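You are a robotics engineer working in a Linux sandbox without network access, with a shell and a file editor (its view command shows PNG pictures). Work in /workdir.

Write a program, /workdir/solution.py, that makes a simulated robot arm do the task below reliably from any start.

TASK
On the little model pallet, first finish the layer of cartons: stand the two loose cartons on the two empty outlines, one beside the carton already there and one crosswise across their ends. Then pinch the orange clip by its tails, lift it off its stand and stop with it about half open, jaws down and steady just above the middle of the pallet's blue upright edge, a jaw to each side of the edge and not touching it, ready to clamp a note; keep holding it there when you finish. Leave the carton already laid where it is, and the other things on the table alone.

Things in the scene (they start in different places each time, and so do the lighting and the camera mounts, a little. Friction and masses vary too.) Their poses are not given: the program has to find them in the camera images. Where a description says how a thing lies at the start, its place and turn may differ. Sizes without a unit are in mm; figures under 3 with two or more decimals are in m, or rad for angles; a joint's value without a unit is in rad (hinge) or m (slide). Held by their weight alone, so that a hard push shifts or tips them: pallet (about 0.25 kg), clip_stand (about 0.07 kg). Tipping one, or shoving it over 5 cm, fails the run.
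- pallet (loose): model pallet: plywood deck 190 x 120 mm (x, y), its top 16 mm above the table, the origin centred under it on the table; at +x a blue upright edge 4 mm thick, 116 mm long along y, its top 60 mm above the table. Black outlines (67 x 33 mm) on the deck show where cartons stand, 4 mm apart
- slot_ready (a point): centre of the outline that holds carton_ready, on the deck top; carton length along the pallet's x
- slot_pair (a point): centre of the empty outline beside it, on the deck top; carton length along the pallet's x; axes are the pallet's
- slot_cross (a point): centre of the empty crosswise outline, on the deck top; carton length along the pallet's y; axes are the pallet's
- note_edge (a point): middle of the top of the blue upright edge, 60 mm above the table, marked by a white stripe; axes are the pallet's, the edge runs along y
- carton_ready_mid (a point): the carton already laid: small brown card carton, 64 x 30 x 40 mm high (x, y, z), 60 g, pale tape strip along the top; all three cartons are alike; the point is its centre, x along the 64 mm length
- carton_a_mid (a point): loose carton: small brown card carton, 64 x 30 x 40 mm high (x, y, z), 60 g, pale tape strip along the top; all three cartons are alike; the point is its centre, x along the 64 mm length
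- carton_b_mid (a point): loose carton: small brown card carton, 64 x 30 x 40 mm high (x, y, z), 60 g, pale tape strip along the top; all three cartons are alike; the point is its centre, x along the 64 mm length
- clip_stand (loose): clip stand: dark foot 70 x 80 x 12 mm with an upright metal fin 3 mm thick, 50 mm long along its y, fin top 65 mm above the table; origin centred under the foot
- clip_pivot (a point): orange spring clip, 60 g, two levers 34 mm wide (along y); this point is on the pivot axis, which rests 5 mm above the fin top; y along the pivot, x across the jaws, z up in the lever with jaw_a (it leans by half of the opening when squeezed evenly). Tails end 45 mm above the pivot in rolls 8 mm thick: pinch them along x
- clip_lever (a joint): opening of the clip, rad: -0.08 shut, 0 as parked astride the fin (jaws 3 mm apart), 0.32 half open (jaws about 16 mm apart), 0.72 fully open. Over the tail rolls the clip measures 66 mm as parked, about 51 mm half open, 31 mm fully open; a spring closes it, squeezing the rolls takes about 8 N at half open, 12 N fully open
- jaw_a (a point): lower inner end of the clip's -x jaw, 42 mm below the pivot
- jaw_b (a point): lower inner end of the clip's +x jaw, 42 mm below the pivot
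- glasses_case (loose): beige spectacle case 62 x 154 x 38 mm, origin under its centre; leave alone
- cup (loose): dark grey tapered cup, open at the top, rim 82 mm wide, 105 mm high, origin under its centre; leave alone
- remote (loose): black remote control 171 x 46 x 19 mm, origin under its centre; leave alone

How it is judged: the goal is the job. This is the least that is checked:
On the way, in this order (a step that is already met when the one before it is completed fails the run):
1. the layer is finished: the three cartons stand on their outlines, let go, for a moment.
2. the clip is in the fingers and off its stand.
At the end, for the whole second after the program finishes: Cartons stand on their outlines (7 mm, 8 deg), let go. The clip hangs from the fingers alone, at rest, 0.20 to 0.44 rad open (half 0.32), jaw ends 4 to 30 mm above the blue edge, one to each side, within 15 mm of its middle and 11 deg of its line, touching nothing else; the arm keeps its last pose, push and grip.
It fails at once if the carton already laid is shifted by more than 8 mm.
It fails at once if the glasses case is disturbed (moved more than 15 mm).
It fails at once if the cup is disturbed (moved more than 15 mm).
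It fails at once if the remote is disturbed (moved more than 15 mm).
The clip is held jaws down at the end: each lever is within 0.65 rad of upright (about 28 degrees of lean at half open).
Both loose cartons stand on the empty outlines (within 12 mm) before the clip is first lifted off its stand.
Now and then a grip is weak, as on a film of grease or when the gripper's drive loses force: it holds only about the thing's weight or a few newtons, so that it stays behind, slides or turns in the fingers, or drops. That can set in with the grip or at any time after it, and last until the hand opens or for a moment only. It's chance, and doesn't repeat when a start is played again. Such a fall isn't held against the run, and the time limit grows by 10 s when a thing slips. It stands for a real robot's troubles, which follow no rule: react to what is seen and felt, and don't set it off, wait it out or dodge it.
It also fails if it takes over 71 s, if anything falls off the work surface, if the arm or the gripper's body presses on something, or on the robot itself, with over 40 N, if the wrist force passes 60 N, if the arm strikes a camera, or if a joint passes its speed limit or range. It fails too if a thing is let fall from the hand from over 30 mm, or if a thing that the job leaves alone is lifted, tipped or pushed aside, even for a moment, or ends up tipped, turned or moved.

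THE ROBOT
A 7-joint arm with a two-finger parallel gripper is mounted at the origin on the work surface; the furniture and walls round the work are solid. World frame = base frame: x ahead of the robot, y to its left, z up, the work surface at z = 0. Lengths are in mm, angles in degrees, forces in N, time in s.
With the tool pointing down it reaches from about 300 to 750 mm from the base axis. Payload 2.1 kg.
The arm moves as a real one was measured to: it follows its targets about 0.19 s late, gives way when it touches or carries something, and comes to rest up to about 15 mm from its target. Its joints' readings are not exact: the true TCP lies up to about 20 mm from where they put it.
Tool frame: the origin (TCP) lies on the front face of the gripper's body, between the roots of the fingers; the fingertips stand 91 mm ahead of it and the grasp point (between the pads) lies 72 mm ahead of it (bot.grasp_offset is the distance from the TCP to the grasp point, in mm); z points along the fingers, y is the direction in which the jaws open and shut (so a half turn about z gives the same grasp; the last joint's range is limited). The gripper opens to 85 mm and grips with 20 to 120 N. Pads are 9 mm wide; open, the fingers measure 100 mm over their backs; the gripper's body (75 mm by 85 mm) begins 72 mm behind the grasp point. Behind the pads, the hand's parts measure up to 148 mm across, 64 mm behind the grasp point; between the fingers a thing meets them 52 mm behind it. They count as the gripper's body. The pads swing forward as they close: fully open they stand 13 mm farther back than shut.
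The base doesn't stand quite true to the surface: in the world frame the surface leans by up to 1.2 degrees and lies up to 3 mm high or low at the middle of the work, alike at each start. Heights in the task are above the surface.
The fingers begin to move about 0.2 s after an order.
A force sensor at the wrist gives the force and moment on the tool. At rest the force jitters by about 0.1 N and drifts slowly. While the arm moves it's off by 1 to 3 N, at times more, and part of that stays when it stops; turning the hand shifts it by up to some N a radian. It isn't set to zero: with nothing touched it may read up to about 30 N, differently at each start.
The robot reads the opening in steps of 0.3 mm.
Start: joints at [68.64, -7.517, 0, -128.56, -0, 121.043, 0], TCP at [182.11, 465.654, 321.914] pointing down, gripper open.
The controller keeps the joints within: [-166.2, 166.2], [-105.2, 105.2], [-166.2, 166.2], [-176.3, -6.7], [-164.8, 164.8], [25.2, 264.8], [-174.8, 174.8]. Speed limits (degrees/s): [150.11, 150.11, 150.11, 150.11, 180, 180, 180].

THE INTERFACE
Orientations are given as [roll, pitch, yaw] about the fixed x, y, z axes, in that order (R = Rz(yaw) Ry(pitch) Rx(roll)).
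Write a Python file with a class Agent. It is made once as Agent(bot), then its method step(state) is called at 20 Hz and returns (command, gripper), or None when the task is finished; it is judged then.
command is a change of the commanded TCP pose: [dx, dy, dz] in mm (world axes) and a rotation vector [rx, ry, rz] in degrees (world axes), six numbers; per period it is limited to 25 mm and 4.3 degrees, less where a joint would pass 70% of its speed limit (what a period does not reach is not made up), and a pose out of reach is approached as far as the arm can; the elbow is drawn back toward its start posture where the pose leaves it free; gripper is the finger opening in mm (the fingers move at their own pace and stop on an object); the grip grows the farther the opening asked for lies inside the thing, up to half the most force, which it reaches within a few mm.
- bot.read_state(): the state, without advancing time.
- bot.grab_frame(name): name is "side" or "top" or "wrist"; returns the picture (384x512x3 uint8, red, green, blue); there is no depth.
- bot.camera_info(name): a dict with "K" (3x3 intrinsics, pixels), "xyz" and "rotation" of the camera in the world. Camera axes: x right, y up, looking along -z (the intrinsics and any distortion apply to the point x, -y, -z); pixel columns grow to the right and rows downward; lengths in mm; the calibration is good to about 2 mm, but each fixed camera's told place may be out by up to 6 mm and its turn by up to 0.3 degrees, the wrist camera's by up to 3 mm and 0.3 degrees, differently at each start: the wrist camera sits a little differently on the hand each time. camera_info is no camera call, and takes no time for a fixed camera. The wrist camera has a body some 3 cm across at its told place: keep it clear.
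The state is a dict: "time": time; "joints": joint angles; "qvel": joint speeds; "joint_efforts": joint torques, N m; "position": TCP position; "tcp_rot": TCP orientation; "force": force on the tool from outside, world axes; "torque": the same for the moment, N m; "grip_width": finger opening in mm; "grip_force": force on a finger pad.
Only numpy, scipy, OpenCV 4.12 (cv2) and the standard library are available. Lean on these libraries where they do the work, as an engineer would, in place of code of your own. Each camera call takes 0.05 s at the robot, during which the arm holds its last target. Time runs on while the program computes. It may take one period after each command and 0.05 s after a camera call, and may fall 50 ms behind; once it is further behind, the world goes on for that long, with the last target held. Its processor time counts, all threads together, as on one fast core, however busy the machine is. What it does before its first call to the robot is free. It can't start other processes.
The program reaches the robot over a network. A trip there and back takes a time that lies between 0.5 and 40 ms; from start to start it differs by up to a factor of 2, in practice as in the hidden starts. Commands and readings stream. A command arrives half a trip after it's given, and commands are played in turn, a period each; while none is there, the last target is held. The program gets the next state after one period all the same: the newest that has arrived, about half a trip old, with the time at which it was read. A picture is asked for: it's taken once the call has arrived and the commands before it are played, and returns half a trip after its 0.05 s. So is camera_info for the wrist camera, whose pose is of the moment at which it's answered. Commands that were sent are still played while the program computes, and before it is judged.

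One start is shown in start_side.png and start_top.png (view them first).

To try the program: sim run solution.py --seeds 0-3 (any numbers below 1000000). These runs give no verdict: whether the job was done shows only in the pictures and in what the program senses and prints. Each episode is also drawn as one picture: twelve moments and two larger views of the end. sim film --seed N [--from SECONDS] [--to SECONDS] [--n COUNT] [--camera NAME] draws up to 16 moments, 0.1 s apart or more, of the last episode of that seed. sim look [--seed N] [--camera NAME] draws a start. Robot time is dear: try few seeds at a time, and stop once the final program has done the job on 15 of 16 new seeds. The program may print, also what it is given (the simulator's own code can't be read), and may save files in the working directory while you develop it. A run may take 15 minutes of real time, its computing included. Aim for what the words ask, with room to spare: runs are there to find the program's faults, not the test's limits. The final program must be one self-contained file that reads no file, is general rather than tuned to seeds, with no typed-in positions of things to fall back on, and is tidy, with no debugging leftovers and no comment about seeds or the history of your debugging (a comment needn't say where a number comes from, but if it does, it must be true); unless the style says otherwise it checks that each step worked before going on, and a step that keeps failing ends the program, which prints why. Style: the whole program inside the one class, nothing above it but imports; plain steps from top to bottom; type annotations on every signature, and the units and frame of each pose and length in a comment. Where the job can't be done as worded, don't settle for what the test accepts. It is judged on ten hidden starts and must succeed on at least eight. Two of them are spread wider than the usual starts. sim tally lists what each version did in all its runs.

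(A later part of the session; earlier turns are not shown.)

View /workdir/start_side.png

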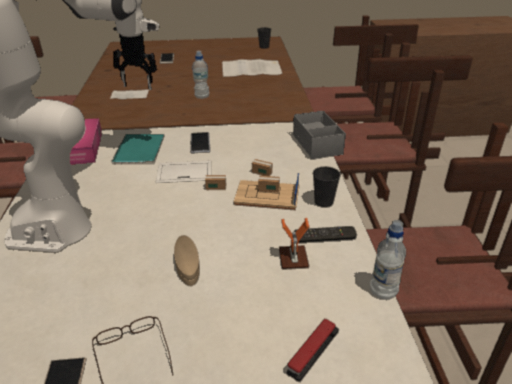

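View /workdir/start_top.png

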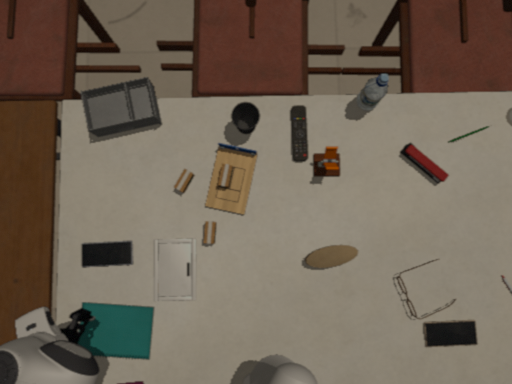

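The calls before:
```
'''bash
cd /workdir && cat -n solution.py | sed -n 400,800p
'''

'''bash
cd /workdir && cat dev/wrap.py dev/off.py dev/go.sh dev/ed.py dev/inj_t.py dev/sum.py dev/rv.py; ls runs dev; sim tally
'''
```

```text
   400	                yield from self.move(self.raised(hand, drop), speed=300)
   401	                yield from self.settle(4, 1.5)
   402	            yield from self.set_down(drop)
   403	        self.load, self.opening = None, 85.0
   404	        yield from self.wait(0.4)
   405	
   406	    # ------------------------------------------------------------------ moving
   407	
   408	    def command(self) -> Command:
   409	        """One period of PID feedback on the hand's pose, which friction and sag keep off its target."""
   410	        self.trail.append(self.goal)
   411	        self.due = self.shifted(self.due, 0.55 * self.gap(self.trail[0], self.due))
   412	        before, self.error = self.error, self.gap(self.due, self.hand())
   413	        resting = 1 / (1 + np.linalg.norm(self.goal[:3, 3] - self.due[:3, 3]))
   414	        self.trim = np.clip(self.trim + resting * np.repeat((0.11, 0.02), 3) * self.error, -25, 25)
   415	        push = np.repeat((0.48, 0.7), 3) * self.error + np.repeat((1.0, 0), 3) * (self.error - before)
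   416	        change = self.gap(self.shifted(self.goal, self.trim + push), self.sent)
   417	        change /= max(1, np.linalg.norm(change[:3]) / 22, np.linalg.norm(change[3:]) / 4.2)
   418	        tcp = self.pose((0, 0, -self.bot.grasp_offset))  # hand frame
   419	        last, self.sent = self.sent, self.shifted(self.sent, change)
   420	        return self.gap(self.sent @ tcp, last @ tcp), float(self.opening)
   421	
   422	    def move(self, goal: np.ndarray, speed: float = 400, guard: float = 18) -> Steps:
   423	        """Go straight to `goal` at up to `speed` mm/s, giving up on a push of over `guard` N or a failing grip."""
   424	        start, change, force = self.goal, self.gap(goal, self.goal), self.force()
   425	        if np.abs(change).max() < 0.1:
   426	            return
   427	        length, angle = np.linalg.norm(change[:3]), np.linalg.norm(change[3:])
   428	        cruise = max(np.hypot(length / speed, angle / 72), np.sqrt(length / 1000), 0.05)  # s
   429	        ramp = min(cruise, 0.45)  # s
   430	        speeds = np.convolve(np.ones(int(cruise * 20 + 0.99)), np.hanning(round(ramp * 20) + 6)[2:-2])
   431	        for part in speeds.cumsum() / speeds.sum():
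   432	            self.goal = self.shifted(start, change * part)
   433	            yield self.command()
   434	            if np.linalg.norm(self.force() - force) > guard:
   435	                self.goal = self.hand()
   436	                raise self.Setback("the hand met something")
   437	            if self.load and self.state["grip_force"] <= 0.3:
   438	                raise self.Setback(f"the {self.load} slipped out of the fingers")
   439	            if self.load == "carton" and self.state["grip_force"] < self.FIRM and self.free_drop() is not None:
   440	                raise self.Setback("the grip has gone weak")
   441	
   442	    def travel(self, goal: np.ndarray, height: float = 0, speed: float = 400) -> Steps:
   443	        """Go to above `goal`, at least `height` mm above the table, rising first as far as the way needs."""
   444	        if not self.load and self.goal[2, 3] < self.pallet[2, 3] + 90:  # draw the fingers off what is between them
   445	            yield from self.move(self.backed(self.goal, 65), speed=250)
   446	        goal = self.raised(goal, max(self.pallet[2, 3] + height - goal[2, 3], 0))
   447	        lowest = goal[2, 3] if self.load else 0  # a load crosses level, the empty hand may climb on its way
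   448	        for level in [lowest, *(goal[2, 3] + np.arange(0, 100, 20))]:
   449	            stops = [self.raised(pose, max(level - pose[2, 3], 0)) for pose in (self.goal, goal)]
   450	            turns = [self.wrist_turn(stop) for stop in stops]
   451	            if np.ptp(turns) > 150 or max(stop[2, 2] for stop in stops) > -0.97:  # turn by way of an upright hand
   452	                middle = (stops[0][:3, 3] + stops[1][:3, 3]) / 2
   453	                stops.insert(1, self.pose(middle, (180, 0, np.degrees(np.arctan2(middle[1], middle[0])) + np.mean(turns))))
   454	            way = [self.shifted(start, part * self.gap(end, start))
   455	                   for start, end in pairwise(stops) for part in np.linspace(0, 1, 16)]
   456	            if min(self.room(hand, self.opening) for hand in way) > 10:
   457	                break
   458	        for stop in [*stops, goal]:
   459	            if np.abs(self.gap(stop, self.goal)).max() > 8:
   460	                yield from self.move(stop, speed)
   461	
   462	    def settle(self, along: float, across: float) -> Steps:
   463	        """Wait, for a while at most, until the hand stays this near its goal: mm along its x and its y."""
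   464	        near = 0
   465	        for period in range(30):
   466	            yield self.command()
   467	            off = (np.linalg.inv(self.goal) @ self.hand())[:3, 3]
   468	            near = near + 1 if np.all(np.abs(off) < (along, across, 4)) else 0
   469	            if near == 4:
   470	                return
   471	            if period == 10 and np.linalg.norm(self.gap(self.sent, self.hand()) * np.repeat((1, 5), 3)) > 25:
   472	                self.sent, self.trim = self.hand(), np.zeros(6)  # the controller has cut a command short
   473	        if np.linalg.norm(off) > 10:
   474	            raise self.Setback("the hand did not reach its goal")
   475	
   476	    def wait(self, seconds: float) -> Steps:
   477	        for _ in range(round(seconds * 20)):
   478	            yield self.command()
   479	
   480	    def set_down(self, drop: float) -> Steps:
   481	        """Sink ever more slowly until the wrist feels the support, expected `drop` mm lower; let go."""
   482	        free, bottom = self.force()[2], self.goal[2, 3] - drop
   483	        while self.goal[2, 3] > bottom - 7:
   484	            sink = np.clip((self.goal[2, 3] - bottom) / 6, 0.7, 6)  # mm in this period
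   485	            self.goal = self.raised(self.goal, -sink)
   486	            yield self.command()
   487	            if self.force()[2] - free > 1.8 + sink:
   488	                break
   489	        self.goal = self.raised(self.goal, self.hand()[2, 3] - self.goal[2, 3])
   490	        if self.load == "carton":  # it will come to rest on its lowest face
   491	            self.carton = self.hand() @ self.held
   492	            axis = np.abs(self.carton[2, :3]).argmax()
   493	            tilt, _ = Rotation.align_vectors(self.level[:3, 2] * np.sign(self.carton[2, axis]), self.carton[:3, axis])
   494	            self.carton = self.shifted(self.carton, np.r_[0, 0, 0, tilt.as_rotvec(degrees=True)])
   495	            self.carton[2, 3] = self.floor(self.carton[None, :3, 3])[0] + self.CARTON[axis]
   496	        yield from self.let_go()
   497	
   498	    def let_go(self) -> Steps:
   499	        self.opening = 85.0 if self.load == "clip" else min(self.state["grip_width"] + 22, 85)
   500	        self.load = None
   501	        yield from self.wait(0.4)
   502	
   503	    def force(self) -> np.ndarray:
   504	        """The wrist force without single spikes, N, base axes."""
   505	        return np.median(self.forces, axis=0)
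   506	
   507	    def wrist_turn(self, hand: np.ndarray) -> float:
   508	        """About how far the last joint is turned from its middle in this hand pose."""
   509	        return self.wrapped(self.yaw(hand) - np.degrees(np.arctan2(hand[1, 3], hand[0, 3])))
   510	
   511	    def reachable(self, hand: np.ndarray) -> bool:
   512	        """Whether the last joint's range allows this pose, and a tilted hand neither stretches nor aligns the wrist."""
   513	        if hand[2, 2] < -0.99:
   514	            return abs(self.wrist_turn(hand)) < 155
   515	        radius, wrist_radius = (np.linalg.norm(self.backed(hand, back)[:2, 3]) for back in (0, 280))
   516	        return abs(self.wrist_turn(hand)) < 125 and 360 + 0.63 * (radius - 360) < wrist_radius < 770
   517	
   518	    # ------------------------------------------------------------------ room
   519	    # A box is (pose, half sizes in mm).
   520	
   521	    def other_cartons(self) -> list[tuple]:
   522	        return [(pose, self.CARTON) for pose in [self.pallet @ laid for laid in self.laid] + self.loose]
   523	
   524	    def furniture(self) -> list[tuple]:
   525	        """The boxes of the table, the deck, the blue edge and the cartons that are not being handled."""
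   526	        parts = [((0, 0, -50), (2000, 2000, 50)), ((0, 0, 8), (95, 60, 8)), ((self.EDGE[0], 0, 38), (2, 58, 22))]
   527	        return [(self.pallet @ self.pose(centre), half) for centre, half in parts] + self.other_cartons()
   528	
   529	    def load_boxes(self) -> list[tuple]:
   530	        """The boxes round what the fingers hold, hand frame."""
   531	        boxes = {None: [], "carton": [(0, self.CARTON)], "clip": [(27, (26, 17, 27)), (-21, (13, 17, 21))]}
   532	        return [(self.held @ self.pose((0, 0, z)), half) for z, half in boxes[self.load]]
   533	
   534	    def finger_boxes(self, opening: float) -> list[tuple]:
   535	        """The boxes round the fingers and their linkages, hand frame."""
   536	        half = opening / 2
   537	        tip = np.sqrt(57 ** 2 - (half - 5) ** 2) - 37  # the pads swing forward as they close
   538	        parts = [((half + 3.75, tip - 19), (4.5, 3.75, 19)), ((half + 10, tip - 47), (12, 8, 9)),
   539	                 ((half / 2 + 32, tip - 74), (14, 21, 27))]
   540	        return [(self.pose((0, side * y, z)), size) for side in (-1, 1) for (y, z), size in parts]
   541	
   542	    def room(self, hand: np.ndarray, opening: float) -> float:
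   543	        """The least distance, mm, from the hand and its load to the known things; negative if they overlap."""
   544	        body = [(self.pose((0, 0, -105)), (32, 38, 33)), (self.mount, (16, 16, 16))]
   545	        grid = np.array(list(product((-1, 0, 1), repeat=3)))
   546	        points = np.vstack([self.apply(hand @ box, grid * half)
   547	                            for box, half in body + self.finger_boxes(opening) + self.load_boxes()])
   548	        boxes = self.furniture()
   549	        if self.load != "clip":
   550	            boxes.append((self.raised(self.clip, 5), (33, 17, 44)))
   551	        rooms = [(np.abs(self.apply(np.linalg.inv(box), points)) - half).max(1).min() for box, half in boxes]
   552	        to_cup = np.maximum(np.linalg.norm(points[:, :2] - self.cup[:2], axis=1) - 41, points[:, 2] - self.cup[2])
   553	        return min(*rooms, to_cup.min() - 6)  # the cup is known from the top picture only
   554	
   555	    def floor(self, points: np.ndarray) -> np.ndarray:
   556	        """The height of what lies under each point, mm, base frame."""
   557	        heights = []
   558	        for box, half in self.furniture():
   559	            local = self.apply(np.linalg.inv(box), points)
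   560	            over = np.all(np.abs(local[:, :2]) < np.add(half[:2], 2), axis=1)
   561	            heights.append(np.where(over, points[:, 2] - local[:, 2] + half[2], -np.inf))
   562	        return np.max(heights, axis=0)
   563	
   564	    def free_drop(self) -> float | None:
   565	        """How far, mm, the held carton is above the bare table or deck; None if it could not stand there."""
   566	        corners = self.apply(self.goal @ self.held, np.array(list(product((-1, 0, 1), repeat=3))) * self.CARTON)
   567	        floor = self.floor(corners)
   568	        drop = max(corners[:, 2].min() - floor.max(), 0)
   569	        if np.ptp(floor) < 5 and floor.max() < self.pallet[2, 3] + 30:
   570	            if drop < 25 or self.room(self.raised(self.goal, 12 - drop), self.opening + 24) > 0:
   571	                return drop
   572	        return None
   573	
   574	    # ------------------------------------------------------------------ seeing
   575	
   576	    def look(self, name: str, subject: str | None = None) -> SimpleNamespace:
   577	        """Take a picture. Its colour ratios, unlike its brightness, hardly change in a shadow."""
   578	        # Greying the dark parts sets the clip off from its brown stand, but would hide a shaded carton on the deck.
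   579	        picture = self.bot.grab_frame(name).astype(np.float32) + (2 if subject == "carton" else 7)
   580	        info = self.bot.camera_info(name)
   581	        camera = self.camera_pose(info)
   582	        hand = camera @ np.linalg.inv(self.mount)
   583	        free = np.ones(picture.shape[:2], np.uint8)
   584	        if name == "wrist":
   585	            camera = hand @ self.pose((0, self.mount_error, 0)) @ self.mount
   586	            free[318:] = 0  # the gripper's body
   587	            logs = cv2.GaussianBlur(np.log(cv2.GaussianBlur(picture, (0, 0), 0.4)), (0, 0), 0.8)
   588	        else:
   589	            logs = np.log(picture)
   590	        red, green, blue = cv2.split(logs - np.median(logs[::8, ::8], axis=(0, 1)))
   591	        return SimpleNamespace(projection=info["K"] @ np.diag([1, -1, -1]) @ np.linalg.inv(camera)[:3],
   592	                               eye=camera[:3, 3], hand=hand, free=free, red=red, green=green, blue=blue,
   593	                               warm=2 * red - green - blue, shade=(red + green) / 2)
   594	
   595	    def masked(self, view: SimpleNamespace, box: np.ndarray, half: Sequence[float]) -> SimpleNamespace:
   596	        """The view without the pixels of a box."""
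   597	        corners = self.apply(box, np.array(list(product((-1, 1), repeat=3))) * half)
   598	        if self.apply(view.projection, corners)[:, 2].min() < 10:  # not in front of the camera
   599	            return view
   600	        hull = cv2.convexHull(self.project(view, corners).round().astype(np.int32))
   601	        return SimpleNamespace(**{**vars(view), "free": cv2.fillConvexPoly(view.free.copy(), hull, 0)})
   602	
   603	    def without_fingers(self, view: SimpleNamespace) -> SimpleNamespace:
   604	        for box, half in self.finger_boxes(self.state["grip_width"]):
   605	            view = self.masked(view, view.hand @ box, np.add(half, 1))
   606	        return view
   607	
   608	    def spot(self, view: SimpleNamespace, name: str, feature: np.ndarray, patches: list[tuple], height: float,
   609	             yaws: Sequence[float], pallet: np.ndarray | None = None, count: int = 1) -> list[np.ndarray]:
   610	        """Poses where a flat pattern, `height` mm above the table and off the `pallet`, matches best.
   611	
   612	        A patch of the pattern is (x, y, length, width, value): mm in the thing's frame.
   613	        """
   614	        cell = 2.5  # mm
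   615	        xs, ys = np.meshgrid(np.arange(200, 920, cell), np.arange(-540, 540, cell), indexing="ij")
   616	        ground = np.dstack([xs, ys, np.full_like(xs, height)])
   617	        plan = self.sample(feature, self.project(view, ground))
   618	        half = int((max(np.hypot(p[2], p[3]) for p in patches) / 2 + 9) / cell)
   619	        grid = np.dstack(np.mgrid[-half:half + 1, -half:half + 1, :1][..., 0] * cell)
   620	        size = grid.shape[:2]
   621	        spread = np.sqrt((cv2.blur(plan * plan, size) - cv2.blur(plan, size) ** 2 + 0.0016) * size[0] * size[1])
   622	        scores = []
   623	        for yaw in yaws:
   624	            local = self.apply(self.pose(rpy=(0, 0, -yaw)), grid)[..., :2]
   625	            pattern = np.zeros(size, np.float32)
   626	            for x, y, length, width, value in patches:
   627	                cover = np.clip(((length / 2, width / 2) - np.abs(local - (x, y))) / 3 + 0.5, 0, 1).prod(2)
   628	                pattern += (value - pattern) * cover
   629	            pattern -= pattern.mean()
   630	            scores.append(cv2.filter2D(plan, -1, pattern / np.linalg.norm(pattern)))
   631	        best = np.max(scores, axis=0) / spread
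   632	        best[(np.hypot(xs, ys) > 880) | (xs < 260) | (np.abs(ys) > 490)] = 0
   633	        if pallet is not None:
   634	            best[np.all(np.abs(self.apply(np.linalg.inv(pallet), ground)[..., :2]) < (100, 65), axis=2)] = 0
   635	        found = []
   636	        for _ in range(count):
   637	            at = np.unravel_index(best.argmax(), best.shape)
   638	            if best[at] < 0.35:
   639	                raise self.Setback(f"the top camera does not show the {name}")
   640	            found.append(self.pose(ground[at], (0, 0, yaws[np.argmax([score[at] for score in scores])])))
   641	            best[np.hypot(xs - xs[at], ys - ys[at]) < 35] = 0
   642	        return found
   643	
   644	    def bare_places(self, view: SimpleNamespace) -> np.ndarray:
   645	        """Points on the table (mm), well within reach, with nothing to be seen for 55 mm round them."""
   646	        cell = 2.5  # mm
   647	        ground = np.stack(np.meshgrid(np.arange(300, 720, cell), np.arange(-450, 450, cell), [0.0]), -1)[:, :, 0]
   648	        shade, warm = (cv2.blur(self.sample(image, self.project(view, ground)), (2, 2)) for image in (view.shade, view.warm))
   649	        plain = (np.abs(shade - cv2.blur(shade, (5, 5))) < 0.04) & (shade > -0.8) & (np.abs(warm) < 0.35)
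   650	        free = cv2.distanceTransform(plain.astype(np.uint8), cv2.DIST_L2, 5) * cell > 55
   651	        free &= np.abs(np.linalg.norm(ground, axis=2) - 530) < 110
   652	        return ground[::10, ::10][free[::10, ::10]]
   653	
   654	    def measure(self, view: SimpleNamespace, name: str, model: Model, guesses: list[np.ndarray],
   655	                radius: float, tilt: float) -> np.ndarray:
   656	        """The pose of a resting thing within `radius` mm and about `tilt` degrees of lean of a guess."""
   657	        turns = range(-12, 13, 4) if radius else [0]
   658	        guesses = [self.shifted(guess, np.array([0, 0, 0, 0, 0, turn])) for guess in guesses for turn in turns]
   659	        pose, score = self.locate(self.without_fingers(view), model, guesses, radius, (8, 8, 8, tilt, tilt, 5), 3)
   660	        if score < 0.55:
   661	            raise self.Setback(f"the {name} is not where it was expected")
   662	        return pose
   663	
   664	    def measure_carton(self, view: SimpleNamespace, radius: float) -> None:
   665	        guess, self.carton = self.carton, None  # it counts as lost unless it is seen
   666	        either_way = [guess, guess @ self.pose(rpy=(0, 0, 180))]
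   667	        self.carton = self.measure(view, "carton", self.carton_edges, either_way, radius, 2 if guess[2, 2] > 0.99 else 6)
   668	
   669	    def measure_pallet(self, view: SimpleNamespace, radius: float) -> None:
   670	        for box, half in self.other_cartons():
   671	            view = self.masked(view, box, np.add(half, 0.5))
   672	        guess = self.pose(self.pallet[:3, 3]) @ self.level @ self.pose(rpy=(0, 0, self.yaw(self.pallet)))
   673	        self.pallet = self.measure(view, "pallet", self.pallet_edges, [guess], radius, 0.5)
   674	
   675	    def measure_load(self, view: SimpleNamespace) -> float:
   676	        """Measure the held thing in the hand; returns how far it has slid or swung, mm."""
   677	        model = self.carton_edges if self.load == "carton" else self.clip_edges
   678	        slips = [self.pose((0, 0, z), (0, swing, 0)) for z, swing in product(range(-4, 25, 4), range(-40, 41, 8))]
   679	        spread = (4, 4, 4, 4, 2, 2)
   680	        pose, score = self.fit(view, model, view.hand @ self.held, spread, (3, 2, 2))
   681	        slipped = self.locate(view, model, [view.hand @ slip @ self.held for slip in slips], 3, spread, 3)
   682	        if slipped[1] > score + 0.07:
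   683	            pose, score = slipped
   684	        if score < 0.5:
   685	            raise self.Setback(f"the {self.load} is not in the fingers as it was")
   686	        held = np.linalg.inv(view.hand) @ pose
   687	        change, self.held = self.gap(held, self.held), held
   688	        return float(np.linalg.norm(change * (1, 0, 1, 0, 0.6, 0)))
   689	
   690	    def measure_load_and_pallet(self, radius: float) -> float:
   691	        """Measure both in one picture, so that the camera's own errors cancel; returns the load's slide, mm."""
   692	        view = self.look("wrist", self.load)
   693	        slide = self.measure_load(view)
   694	        for box, half in self.load_boxes():
   695	            view = self.masked(view, view.hand @ box, np.add(half, 1))
   696	        self.measure_pallet(view, radius)
   697	        return slide
   698	
   699	    def locate(self, view: SimpleNamespace, model: Model, guesses: list[np.ndarray], radius: float,
   700	               spread: Sequence[float], keep: int) -> tuple[np.ndarray, float]:
   701	        """Slide each guess to where its edges lie best on colour slopes, and fit the `keep` best ones."""
   702	        blurred = cv2.GaussianBlur(view.warm, (0, 0), 1.8)
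   703	        slope = np.dstack([cv2.Sobel(blurred, -1, 1, 0), cv2.Sobel(blurred, -1, 0, 1)]) * view.free[..., None]
   704	        steps = np.arange(-radius, radius + 1, 3.0)
   705	        shifts = np.array(list(product(steps, steps, [0.0])))
   706	        ranked = []
   707	        for guess in guesses:
   708	            points, _, normals, lines = self.edge_points(view, model, guess)
   709	            if np.count_nonzero(~lines) >= 10:
   710	                pixels = self.project(view, self.apply(guess, points[~lines]) + shifts[:, None])
   711	                scores = np.tanh(2 * np.einsum("spi,pi->sp", self.sample(slope, pixels), normals[~lines])).mean(1)
   712	                ranked.append((scores.max(), self.pose(shifts[scores.argmax()]) @ guess))
   713	        ranked.sort(key=lambda entry: -entry[0])
   714	        fits = [self.fit(view, model, guess, spread) for _, guess in ranked[:keep]]
   715	        return max(fits, key=lambda fit: fit[1], default=(guesses[0], 0.0))
   716	
   717	    def fit(self, view: SimpleNamespace, model: Model, guess: np.ndarray,
   718	            spread: Sequence[float], reaches: Sequence[float] = (6, 4, 2.5, 2)) -> tuple[np.ndarray, float]:
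   719	        """Fit the model's edges to the picture; returns the pose and the share of them that were found.
   720	
   721	        `spread` is how far off the guess may be: mm along and degrees about the thing's own axes.
   722	        `reaches` is how far from each edge to look in each round, pixels.
   723	        """
   724	        def posed(x: np.ndarray) -> np.ndarray:
   725	            return guess @ self.pose(*np.split(x * spread, 2))
   726	
   727	        def misses(x: np.ndarray) -> np.ndarray:
   728	            return ((self.project(view, self.apply(posed(x), points)) - pixels) * normals).sum(1) - offsets
   729	
   730	        def costs(x: np.ndarray) -> np.ndarray:
   731	            miss = misses(x)
   732	            return np.r_[strengths * miss / np.hypot(1, miss / max(reach / 4, 1)), 0.7 * x]
   733	
   734	        x = np.zeros(6)
   735	        for reach in reaches:
   736	            points, pixels, normals, lines = self.edge_points(view, model, posed(x))
   737	            if len(points) < 15:
   738	                return guess, 0.0
   739	            offsets, strengths = self.nearest_edges(view, pixels, normals, lines, reach)
   740	            x = least_squares(costs, x, method="lm", ftol=1e-3, max_nfev=60).x
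   741	        return posed(x), float(np.mean(strengths * (np.abs(misses(x)) < 1.3)))
   742	
   743	    def edge_points(self, view: SimpleNamespace, model: Model, pose: np.ndarray) -> tuple[np.ndarray, ...]:
   744	        """Visible points on the model's edges (its frame), their pixels and normals, and which are lines."""
   745	        starts, ends, warmer, lines = map(np.array, zip(*model(self.apply(np.linalg.inv(pose), view.eye))))
   746	        first, last, aside = (self.project(view, self.apply(pose, p)) for p in (starts, ends, starts + warmer))
   747	        lengths = np.linalg.norm(last - first, axis=1)
   748	        normals = (last - first)[:, ::-1] * (-1, 1)
   749	        normals *= (np.sign(((aside - first) * normals).sum(1)) / np.maximum(lengths, 1e-6))[:, None]
   750	        counts = np.minimum(lengths / 4, 60).astype(int)
   751	        edge = np.repeat(np.arange(len(counts)), counts)
   752	        parts = (np.arange(len(edge)) - (counts.cumsum() - counts)[edge] + 1) / (counts[edge] + 1)
   753	        points = starts[edge] + parts[:, None] * (ends - starts)[edge]
   754	        pixels = self.project(view, self.apply(pose, points))
   755	        columns, rows = pixels.round().astype(int).T
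   756	        seen = np.pad(view.free, 1)[np.clip(rows + 1, 0, view.free.shape[0] + 1),
   757	                                    np.clip(columns + 1, 0, view.free.shape[1] + 1)] > 0
   758	        return points[seen], pixels[seen], normals[edge][seen], lines[edge][seen]
   759	
   760	    def nearest_edges(self, view: SimpleNamespace, pixels: np.ndarray, normals: np.ndarray, lines: np.ndarray,
   761	                      reach: float) -> tuple[np.ndarray, np.ndarray]:
   762	        """Offset (pixels along the normal) and strength (0 to 1) of the nearest colour step or dark line."""
   763	        steps = np.arange(-reach - 3, reach + 3.1, 0.5)
   764	        rays = pixels[:, None] + normals[:, None] * steps[:, None]
   765	        beside = 2 * normals[:, None, ::-1] * (-1, 1)
   766	        warm, shade = (np.mean([self.sample(image, rays + k * beside) for k in (-1, 0, 1)], axis=0)
   767	                       for image in (view.warm, view.shade))
   768	        response = np.where(lines[:, None], np.minimum(shade[:, :-10], shade[:, 10:]) - shade[:, 5:-5],
   769	                            warm[:, 7:-3] - warm[:, 3:-7])
   770	        steps, before, here, after = steps[6:-6], response[:, :-2], response[:, 1:-1], response[:, 2:]
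   771	        strength = np.clip((here - 0.04) / 0.12, 0, 1) * ((here >= before) & (here > after))
   772	        appeal = strength * (1 + 0.2 * np.minimum(here, 1)) * np.exp(-0.5 * (steps / reach) ** 2)
   773	        at = np.arange(len(pixels)), appeal.argmax(1)
   774	        fine = 0.25 * (before - after)[at] / np.minimum((before - 2 * here + after)[at], -1e-6)
   775	        return steps[at[1]] + np.clip(fine, -0.25, 0.25), strength[at]
   776	
   777	    # ------------------------------------------------------------------ edge models
   778	    # A model lists the edges seen from `eye` as (start, end, direction of the warmer side,
   779	    # is a dark line), all in mm in the thing's frame.
   780	
   781	    @staticmethod
   782	    def box_edges(centre: Sequence[float], half: Sequence[float], eye: np.ndarray, warmth: int = 1) -> list[tuple]:
   783	        """The silhouette of a box that is warmer (1) or colder (-1) in colour than its surroundings."""
   784	        edges = []
   785	        for axis, first, second in product(range(3), (-1, 1), (-1, 1)):
   786	            along, corner = np.eye(3)[axis], np.roll((0, first, second), axis)
   787	            if np.count_nonzero(corner * (eye - centre) > half) == 1:
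   788	                edges.append((centre + (corner - along) * half, centre + (corner + along) * half,
   789	                              -warmth * 0.1 * corner * half, False))
   790	        return edges
   791	
   792	    def carton_edges(self, eye: np.ndarray) -> list[tuple]:
   793	        edges = []
   794	        for start, end, *rest in self.box_edges((0, 0, 0), (32, 14.5, 20), eye):
   795	            if start[1] != end[1] and start[2] > 0:  # the tape breaks the upper edges of the ends
   796	                edges += [(corner, corner * (1, 0.35, 1), *rest) for corner in (start, end)]
   797	            else:
   798	                edges.append((start, end, *rest))
   799	        if eye[2] > 20:
   800	            edges += [((-32, 5.3 * side, 20), (32, 5.3 * side, 20), (0, side, 0), False) for side in (-1, 1)]
```

```text

import pickle as _pk, sys as _sys, os as _os
_Base = Agent
class _Bot:
    def __init__(s,b): s.b=b; s.grasp_offset=b.grasp_offset; s.last=None
    def read_state(s): return s.b.read_state()
    def grab_frame(s,n): s.last=s.b.grab_frame(n); return s.last
    def camera_info(s,n): s.info=s.b.camera_info(n); return s.info
def _f(T): return '(%.1f %.1f %.1f | %.1f %.1f %.1f)'%(*T[:3,3],*Rotation.from_matrix(T[:3,:3]).as_euler('xyz',degrees=True))
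class Agent(_Base):
    def __init__(s,bot):
        s.log=[];s.shots=[];s.fits=[];s.key=None
        super().__init__(_Bot(bot))
    def where(s):
        g=s.script;n=[]
        while g is not None: n.append(g.gi_code.co_name);g=g.gi_yieldfrom
        return '/'.join(n[1:])
    def step(s,st):
        s.hook(st)
        try: r=super().step(st)
        except Exception:
            s.save();raise
        s.log.append((st,s.goal,s.due,s.opening,s.where(),s.load is not None))
        if r is None or (st['time']>79 and not s.saved): s.save()
        if r is not None: r=s.alter(r)
        return r
    def hook(s,st): pass
    def alter(s,r): return r
    def save(s):
        s.saved=True
        if s.state['time']>5: s.look('side')
        _pk.dump((s.log,s.shots,s.fits),open('runs/%s.pk'%s.key,'wb'));print('saved',s.key)
    def look(s,name,subject=None):
        v=super().look(name,subject);v.k=len(s.shots)
        if s.key is None: s.key='%d'%round(s.bot.info['xyz'][0]*100)
        s.shots.append(dict(im=s.bot.last,info=s.bot.info,name=name,subject=subject,st=s.state,held=s.held,load=s.load,me=s.mount_error,pallet=s.pallet,laid=list(s.laid),loose=list(s.loose),clip=s.clip,cup=s.cup,bare=s.bare,goal=s.goal,mount=s.mount));return v
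    def note(s,view,model,p,sc):
        s.fits.append(dict(k=view.k,model=model.__name__,pose=p,score=sc,free=np.packbits(view.free),held=s.load is not None))
        if VERBOSE:
            rel='inhand '+_f(np.linalg.inv(view.hand)@p) if s.load is not None and 'pallet' not in model.__name__ else _f(p)
            print('%5.1f #%d %s %.2f %s'%(s.state['time'],view.k,model.__name__[:6],sc,rel)+(' onpal '+_f(np.linalg.inv(s.pallet)@p) if 'pallet' not in model.__name__ and np.linalg.norm(p[:2,3]-s.pallet[:2,3])<110 else ''))
    inner=saved=False
    def fit(s,view,model,*a):
        r=super().fit(view,model,*a)
        return r
    def locate(s,view,model,*a):
        r=super().locate(view,model,*a)
        if not s.inner: s.note(view,model,*r)
        return r
    def plan_grip(s,y):
        r=super().plan_grip(y)
        if VERBOSE or r[1] is not None: print('%5.1f plan'%s.state['time'],_f(r[0]),r[1],'room %.1f'%s.room(r[0],80))
        return r
    def measure_load(s,view):
        s.inner=True
        try: d=super().measure_load(view)
        finally: s.inner=False
        m=s.carton_edges if s.load=='carton' else s.clip_edges
        if d>2.5: print('%5.1f slide %.1f'%(s.state['time'],d))
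        s.note(view,m,view.hand@s.held,s.fit(view,m,view.hand@s.held,(4,4,4,4,2,2),(2,))[1]);return d
import sys;sys.path.insert(0,'/workdir');sys.path.insert(0,'/workdir/dev')
from solution import *
from show import mont
import pickle,glob,time
np.set_printoptions(precision=1,suppress=True,linewidth=200)
class Bot:
    grasp_offset=71.9
    def __init__(s): s.sh=[x for x in pickle.load(open('/workdir/data/p2_20608.pk','rb'))[1] if x['tag']=='start'][0]
    def read_state(s): return s.sh['st']
    def grab_frame(s,n): return s.sh['im']
    def camera_info(s,n): return s.sh['info']
A=Agent(Bot())
def view(sh,name=None,subject=None):
    A.bot.sh=sh;A.state=sh['st'];A.mount_error=sh.get('me',0);v=A.look(name or sh.get('name') or sh['cam'],subject or sh.get('subject'));v.im=sh['im'];return v
def f(T): return '(%.1f %.1f %.1f | %.1f %.1f %.1f)'%(*T[:3,3],*Rotation.from_matrix(T[:3,:3]).as_euler('xyz',degrees=True))
def canvas(v,k=2): return cv2.resize(np.clip(v.im*1.6,0,255).astype(np.uint8),None,fx=k,fy=k,interpolation=cv2.INTER_CUBIC)
def draw(im,v,model,T,k=2):
    p,uv,n,line=A.edge_points(v,model,T)
    if not len(p): return im
    off,w=A.nearest_edges(v,uv,n,line,2)
    for q,o,ww in zip(uv,off,w): cv2.circle(im,tuple(np.round((q*k+(k-1)/2)*8).astype(int)),9,(0,255,0) if ww>.5 and abs(o)<1.3 else (255,0,255),-1,cv2.LINE_AA,3)
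    return im
#!/bin/bash
# usage: go.sh seeds [verbose] [extra.py]
cd /workdir; mkdir -p runs
(cat solution.py; echo "VERBOSE=${2:-0}"; cat dev/wrap.py; [ -n "$3" ] && cat $3) > dev/run.py
sim run dev/run.py --seeds $1 | tee runs/last.txt
python3 - <<'P'
import re,os
seed=None
for l in open('/workdir/runs/last.txt'):
    m=re.match(r'seed (\d+):',l)
    if m: seed=m[1]
    m=re.search(r'saved (\d+)',l)
    if m and os.path.exists(f'/workdir/runs/{m[1]}.pk'): os.replace(f'/workdir/runs/{m[1]}.pk',f'/workdir/runs/s{seed}.pk')
P
cat runs/last.txt >> runs/all.txt
s=open('/workdir/solution.py').read()
def rep(a,b,n=1):
    global s
    assert s.count(a)==n,(a,s.count(a));s=s.replace(a,b)
def done(): open('/workdir/solution.py','w').write(s)
def swap(a,b,new):
    global s
    i=s.index(a);j=s.index(b,i);s=s[:i]+new+s[j:]
_W=Agent
class Agent(_W):
    fired=0;active=False
    def alter(s,r):
        w=s.where()
        if not s.fired and s.load=='carton' and 'place_carton' in w and len(s.laid)==NTH:
            p=s.apply(np.linalg.inv(s.pallet),s.hand()[:3,3])
            if p[1]<YAT and p[2]>90: s.fired=1;s.active=True;print('%5.1f INJECT'%s.state['time'],p.round())
        if s.active and s.load is None: s.active=False
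        return (r[0],68.) if s.active else r
    def present_clip(s):
        return
        yield
    def lay_carton(s,*a):
        if len(s.laid)<=NTH: yield from super().lay_carton(*a)
from off import *
for s in sys.argv[1:]:
    log,shots,fits=pickle.load(open(f'runs/s{s}.pk','rb'));o=[];pal=None;fin=None
    for i,q in enumerate(fits):
        if q['model']=='pallet_edges': pal=q['pose'];pk=q['k']
        if q['model']=='carton_edges' and not q['held'] and pk==q['k']:
            T=np.linalg.inv(pal)@q['pose'];c=min((A.PAIR,A.CROSS),key=lambda c:np.linalg.norm(T[:3,3]-c));o.append('%s %.1fdeg'%((T[:3,3]-c)[:2],(A.yaw(T)+45)%90-45))
        if q['model']=='clip_edges' and q['held']:
            if fin is None:
                sh=shots[q['k']];H=A.camera_pose(sh['info'])@np.linalg.inv(sh['mount']);first=A.gap(np.linalg.inv(H)@q['pose'],sh['held'])
            fin=q['pose']
    if fin is not None:
        T=np.linalg.inv(pal)@fin@A.pose((0,0,-41.5));o.append('jaws %s %.1fdeg w %.1f first %s'%(T[:3,3]-A.EDGE,(A.yaw(T)+90)%180-90,log[-1][0]['grip_width'],first))
    print(s,'t=%.1f'%log[-1][0]['time'],' | '.join(o),'minscore %.2f'%min(q['score'] for q in fits))
from off import *
from plot import plot
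log,shots,fits=pickle.load(open(f'runs/s{sys.argv[1]}.pk','rb'))
ks=eval(sys.argv[2]) if len(sys.argv)>2 else range(1,len(shots));ims=[]
for k in ks:
    sh=shots[k];v=view(sh);im=canvas(v)
    for ft in fits:
        if ft['k']==k and hasattr(A,ft['model']):
            v.free=np.unpackbits(ft['free']).reshape(384,512);A.load=ft['model'][:-6] if ft['held'] else None
            try: draw(im,v,getattr(A,ft['model']),ft['pose'])
            except Exception as e: print(e)
    cv2.drawContours(im,cv2.findContours(cv2.resize(v.free,None,fx=2,fy=2),cv2.RETR_LIST,cv2.CHAIN_APPROX_SIMPLE)[0],-1,(0,120,255))
    im=im[170:690,230:830].copy() if len(sys.argv)<4 and sh['name']=='wrist' else cv2.resize(im,(600,520),interpolation=cv2.INTER_AREA)
    cv2.putText(im,'#%d %.1f'%(k,sh['st']['time']),(5,25),0,.8,(255,255,0),2);ims.append(im)
mont(ims,4 if len(ims)>9 else 3,'m2.png')
t=np.array([l[0]['time'] for l in log]);E=[]
for l in log: A.state=l[0];E.append(A.gap(l[2],A.hand()))
E=np.array(E);F=np.array([l[0]['force'] for l in log])
plot(t,[('z',[l[1][2,3] for l in log]),('err',E[:,:3],-6,6),('rot',E[:,3:],-2,2),('force',F-F[0],-8,16),('grip w, cmd, force',[(l[0]['grip_width'],l[3],l[0]['grip_force']) for l in log],0,88)],W=2000)
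dev:
a1.py
a2.py
a3.py
a4.py
arm.py
c0.py
c3.py
coarse.py
coarse2.py
ed.py
go.sh
id.py
id2.py
inj.py
inj_t.py
off.py
p0.py
p1.py
p2.py
plant.py
plot.py
run.py
rv.py
show.py
sum.py
t1.py
t2.py
t3.py
t4.py
t5.py
tl.py
tune.py
v1.py
vis.py
wrap.py

runs:
all.txt
last.txt
s0.pk
s1.pk
s10.pk
s12.pk
s13.pk
s14.pk
s2.pk
s3.pk
s38.pk
s4.pk
s5.pk
s6.pk
s7.pk
s8.pk
s9.pk
versions 1-1: 2 runs
version 2, dev/p1.py: 2 runs, on seeds 0,4; peak wrist force 2 N, highest fall 0 mm, largest shift of a thing to be left alone 0 mm
version 3, dev/p2.py: 2 runs, on seeds 0,6; peak wrist force 1 N, highest fall 0 mm, largest shift of a thing to be left alone 0 mm
version 4, dev/run.py: 1 runs, on seeds 0; peak wrist force 12 N, highest fall 0 mm, largest shift of a thing to be left alone 0 mm
version 5, dev/run.py: 6 runs, on seeds 1-6; peak wrist force 14 N, highest fall 12 mm, largest shift of a thing to be left alone 9 mm
version 6, dev/run.py: 2 runs, on seeds 3,38; peak wrist force 13 N, highest fall 0 mm, largest shift of a thing to be left alone 0 mm
version 7, dev/run.py: 4 runs, on seeds 7-10; peak wrist force 12 N, highest fall 0 mm, largest shift of a thing to be left alone 0 mm
version 8, dev/run.py: 1 runs, on seeds 7; peak wrist force 11 N, highest fall 61 mm, largest shift of a thing to be left alone 0 mm
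version 9, dev/run.py: 1 runs, on seeds 13; peak wrist force 12 N, highest fall 34 mm, largest shift of a thing to be left alone 0 mm
version 10, dev/run.py: 1 runs, on seeds 12; peak wrist force 9 N, highest fall 7 mm, largest shift of a thing to be left alone 3 mm
version 11, dev/run.py: 1 runs, on seeds 14; peak wrist force 29 N, highest fall 8 mm, largest shift of a thing to be left alone 60 mm
version 12, dev/run.py: 1 runs, on seeds 12; peak wrist force 12 N, highest fall 6 mm, largest shift of a thing to be left alone 2 mm
version 13, dev/run.py: 1 runs, on seeds 14; peak wrist force 13 N, highest fall 8 mm, largest shift of a thing to be left alone 0 mm
The program as it stands hasn't run.
```

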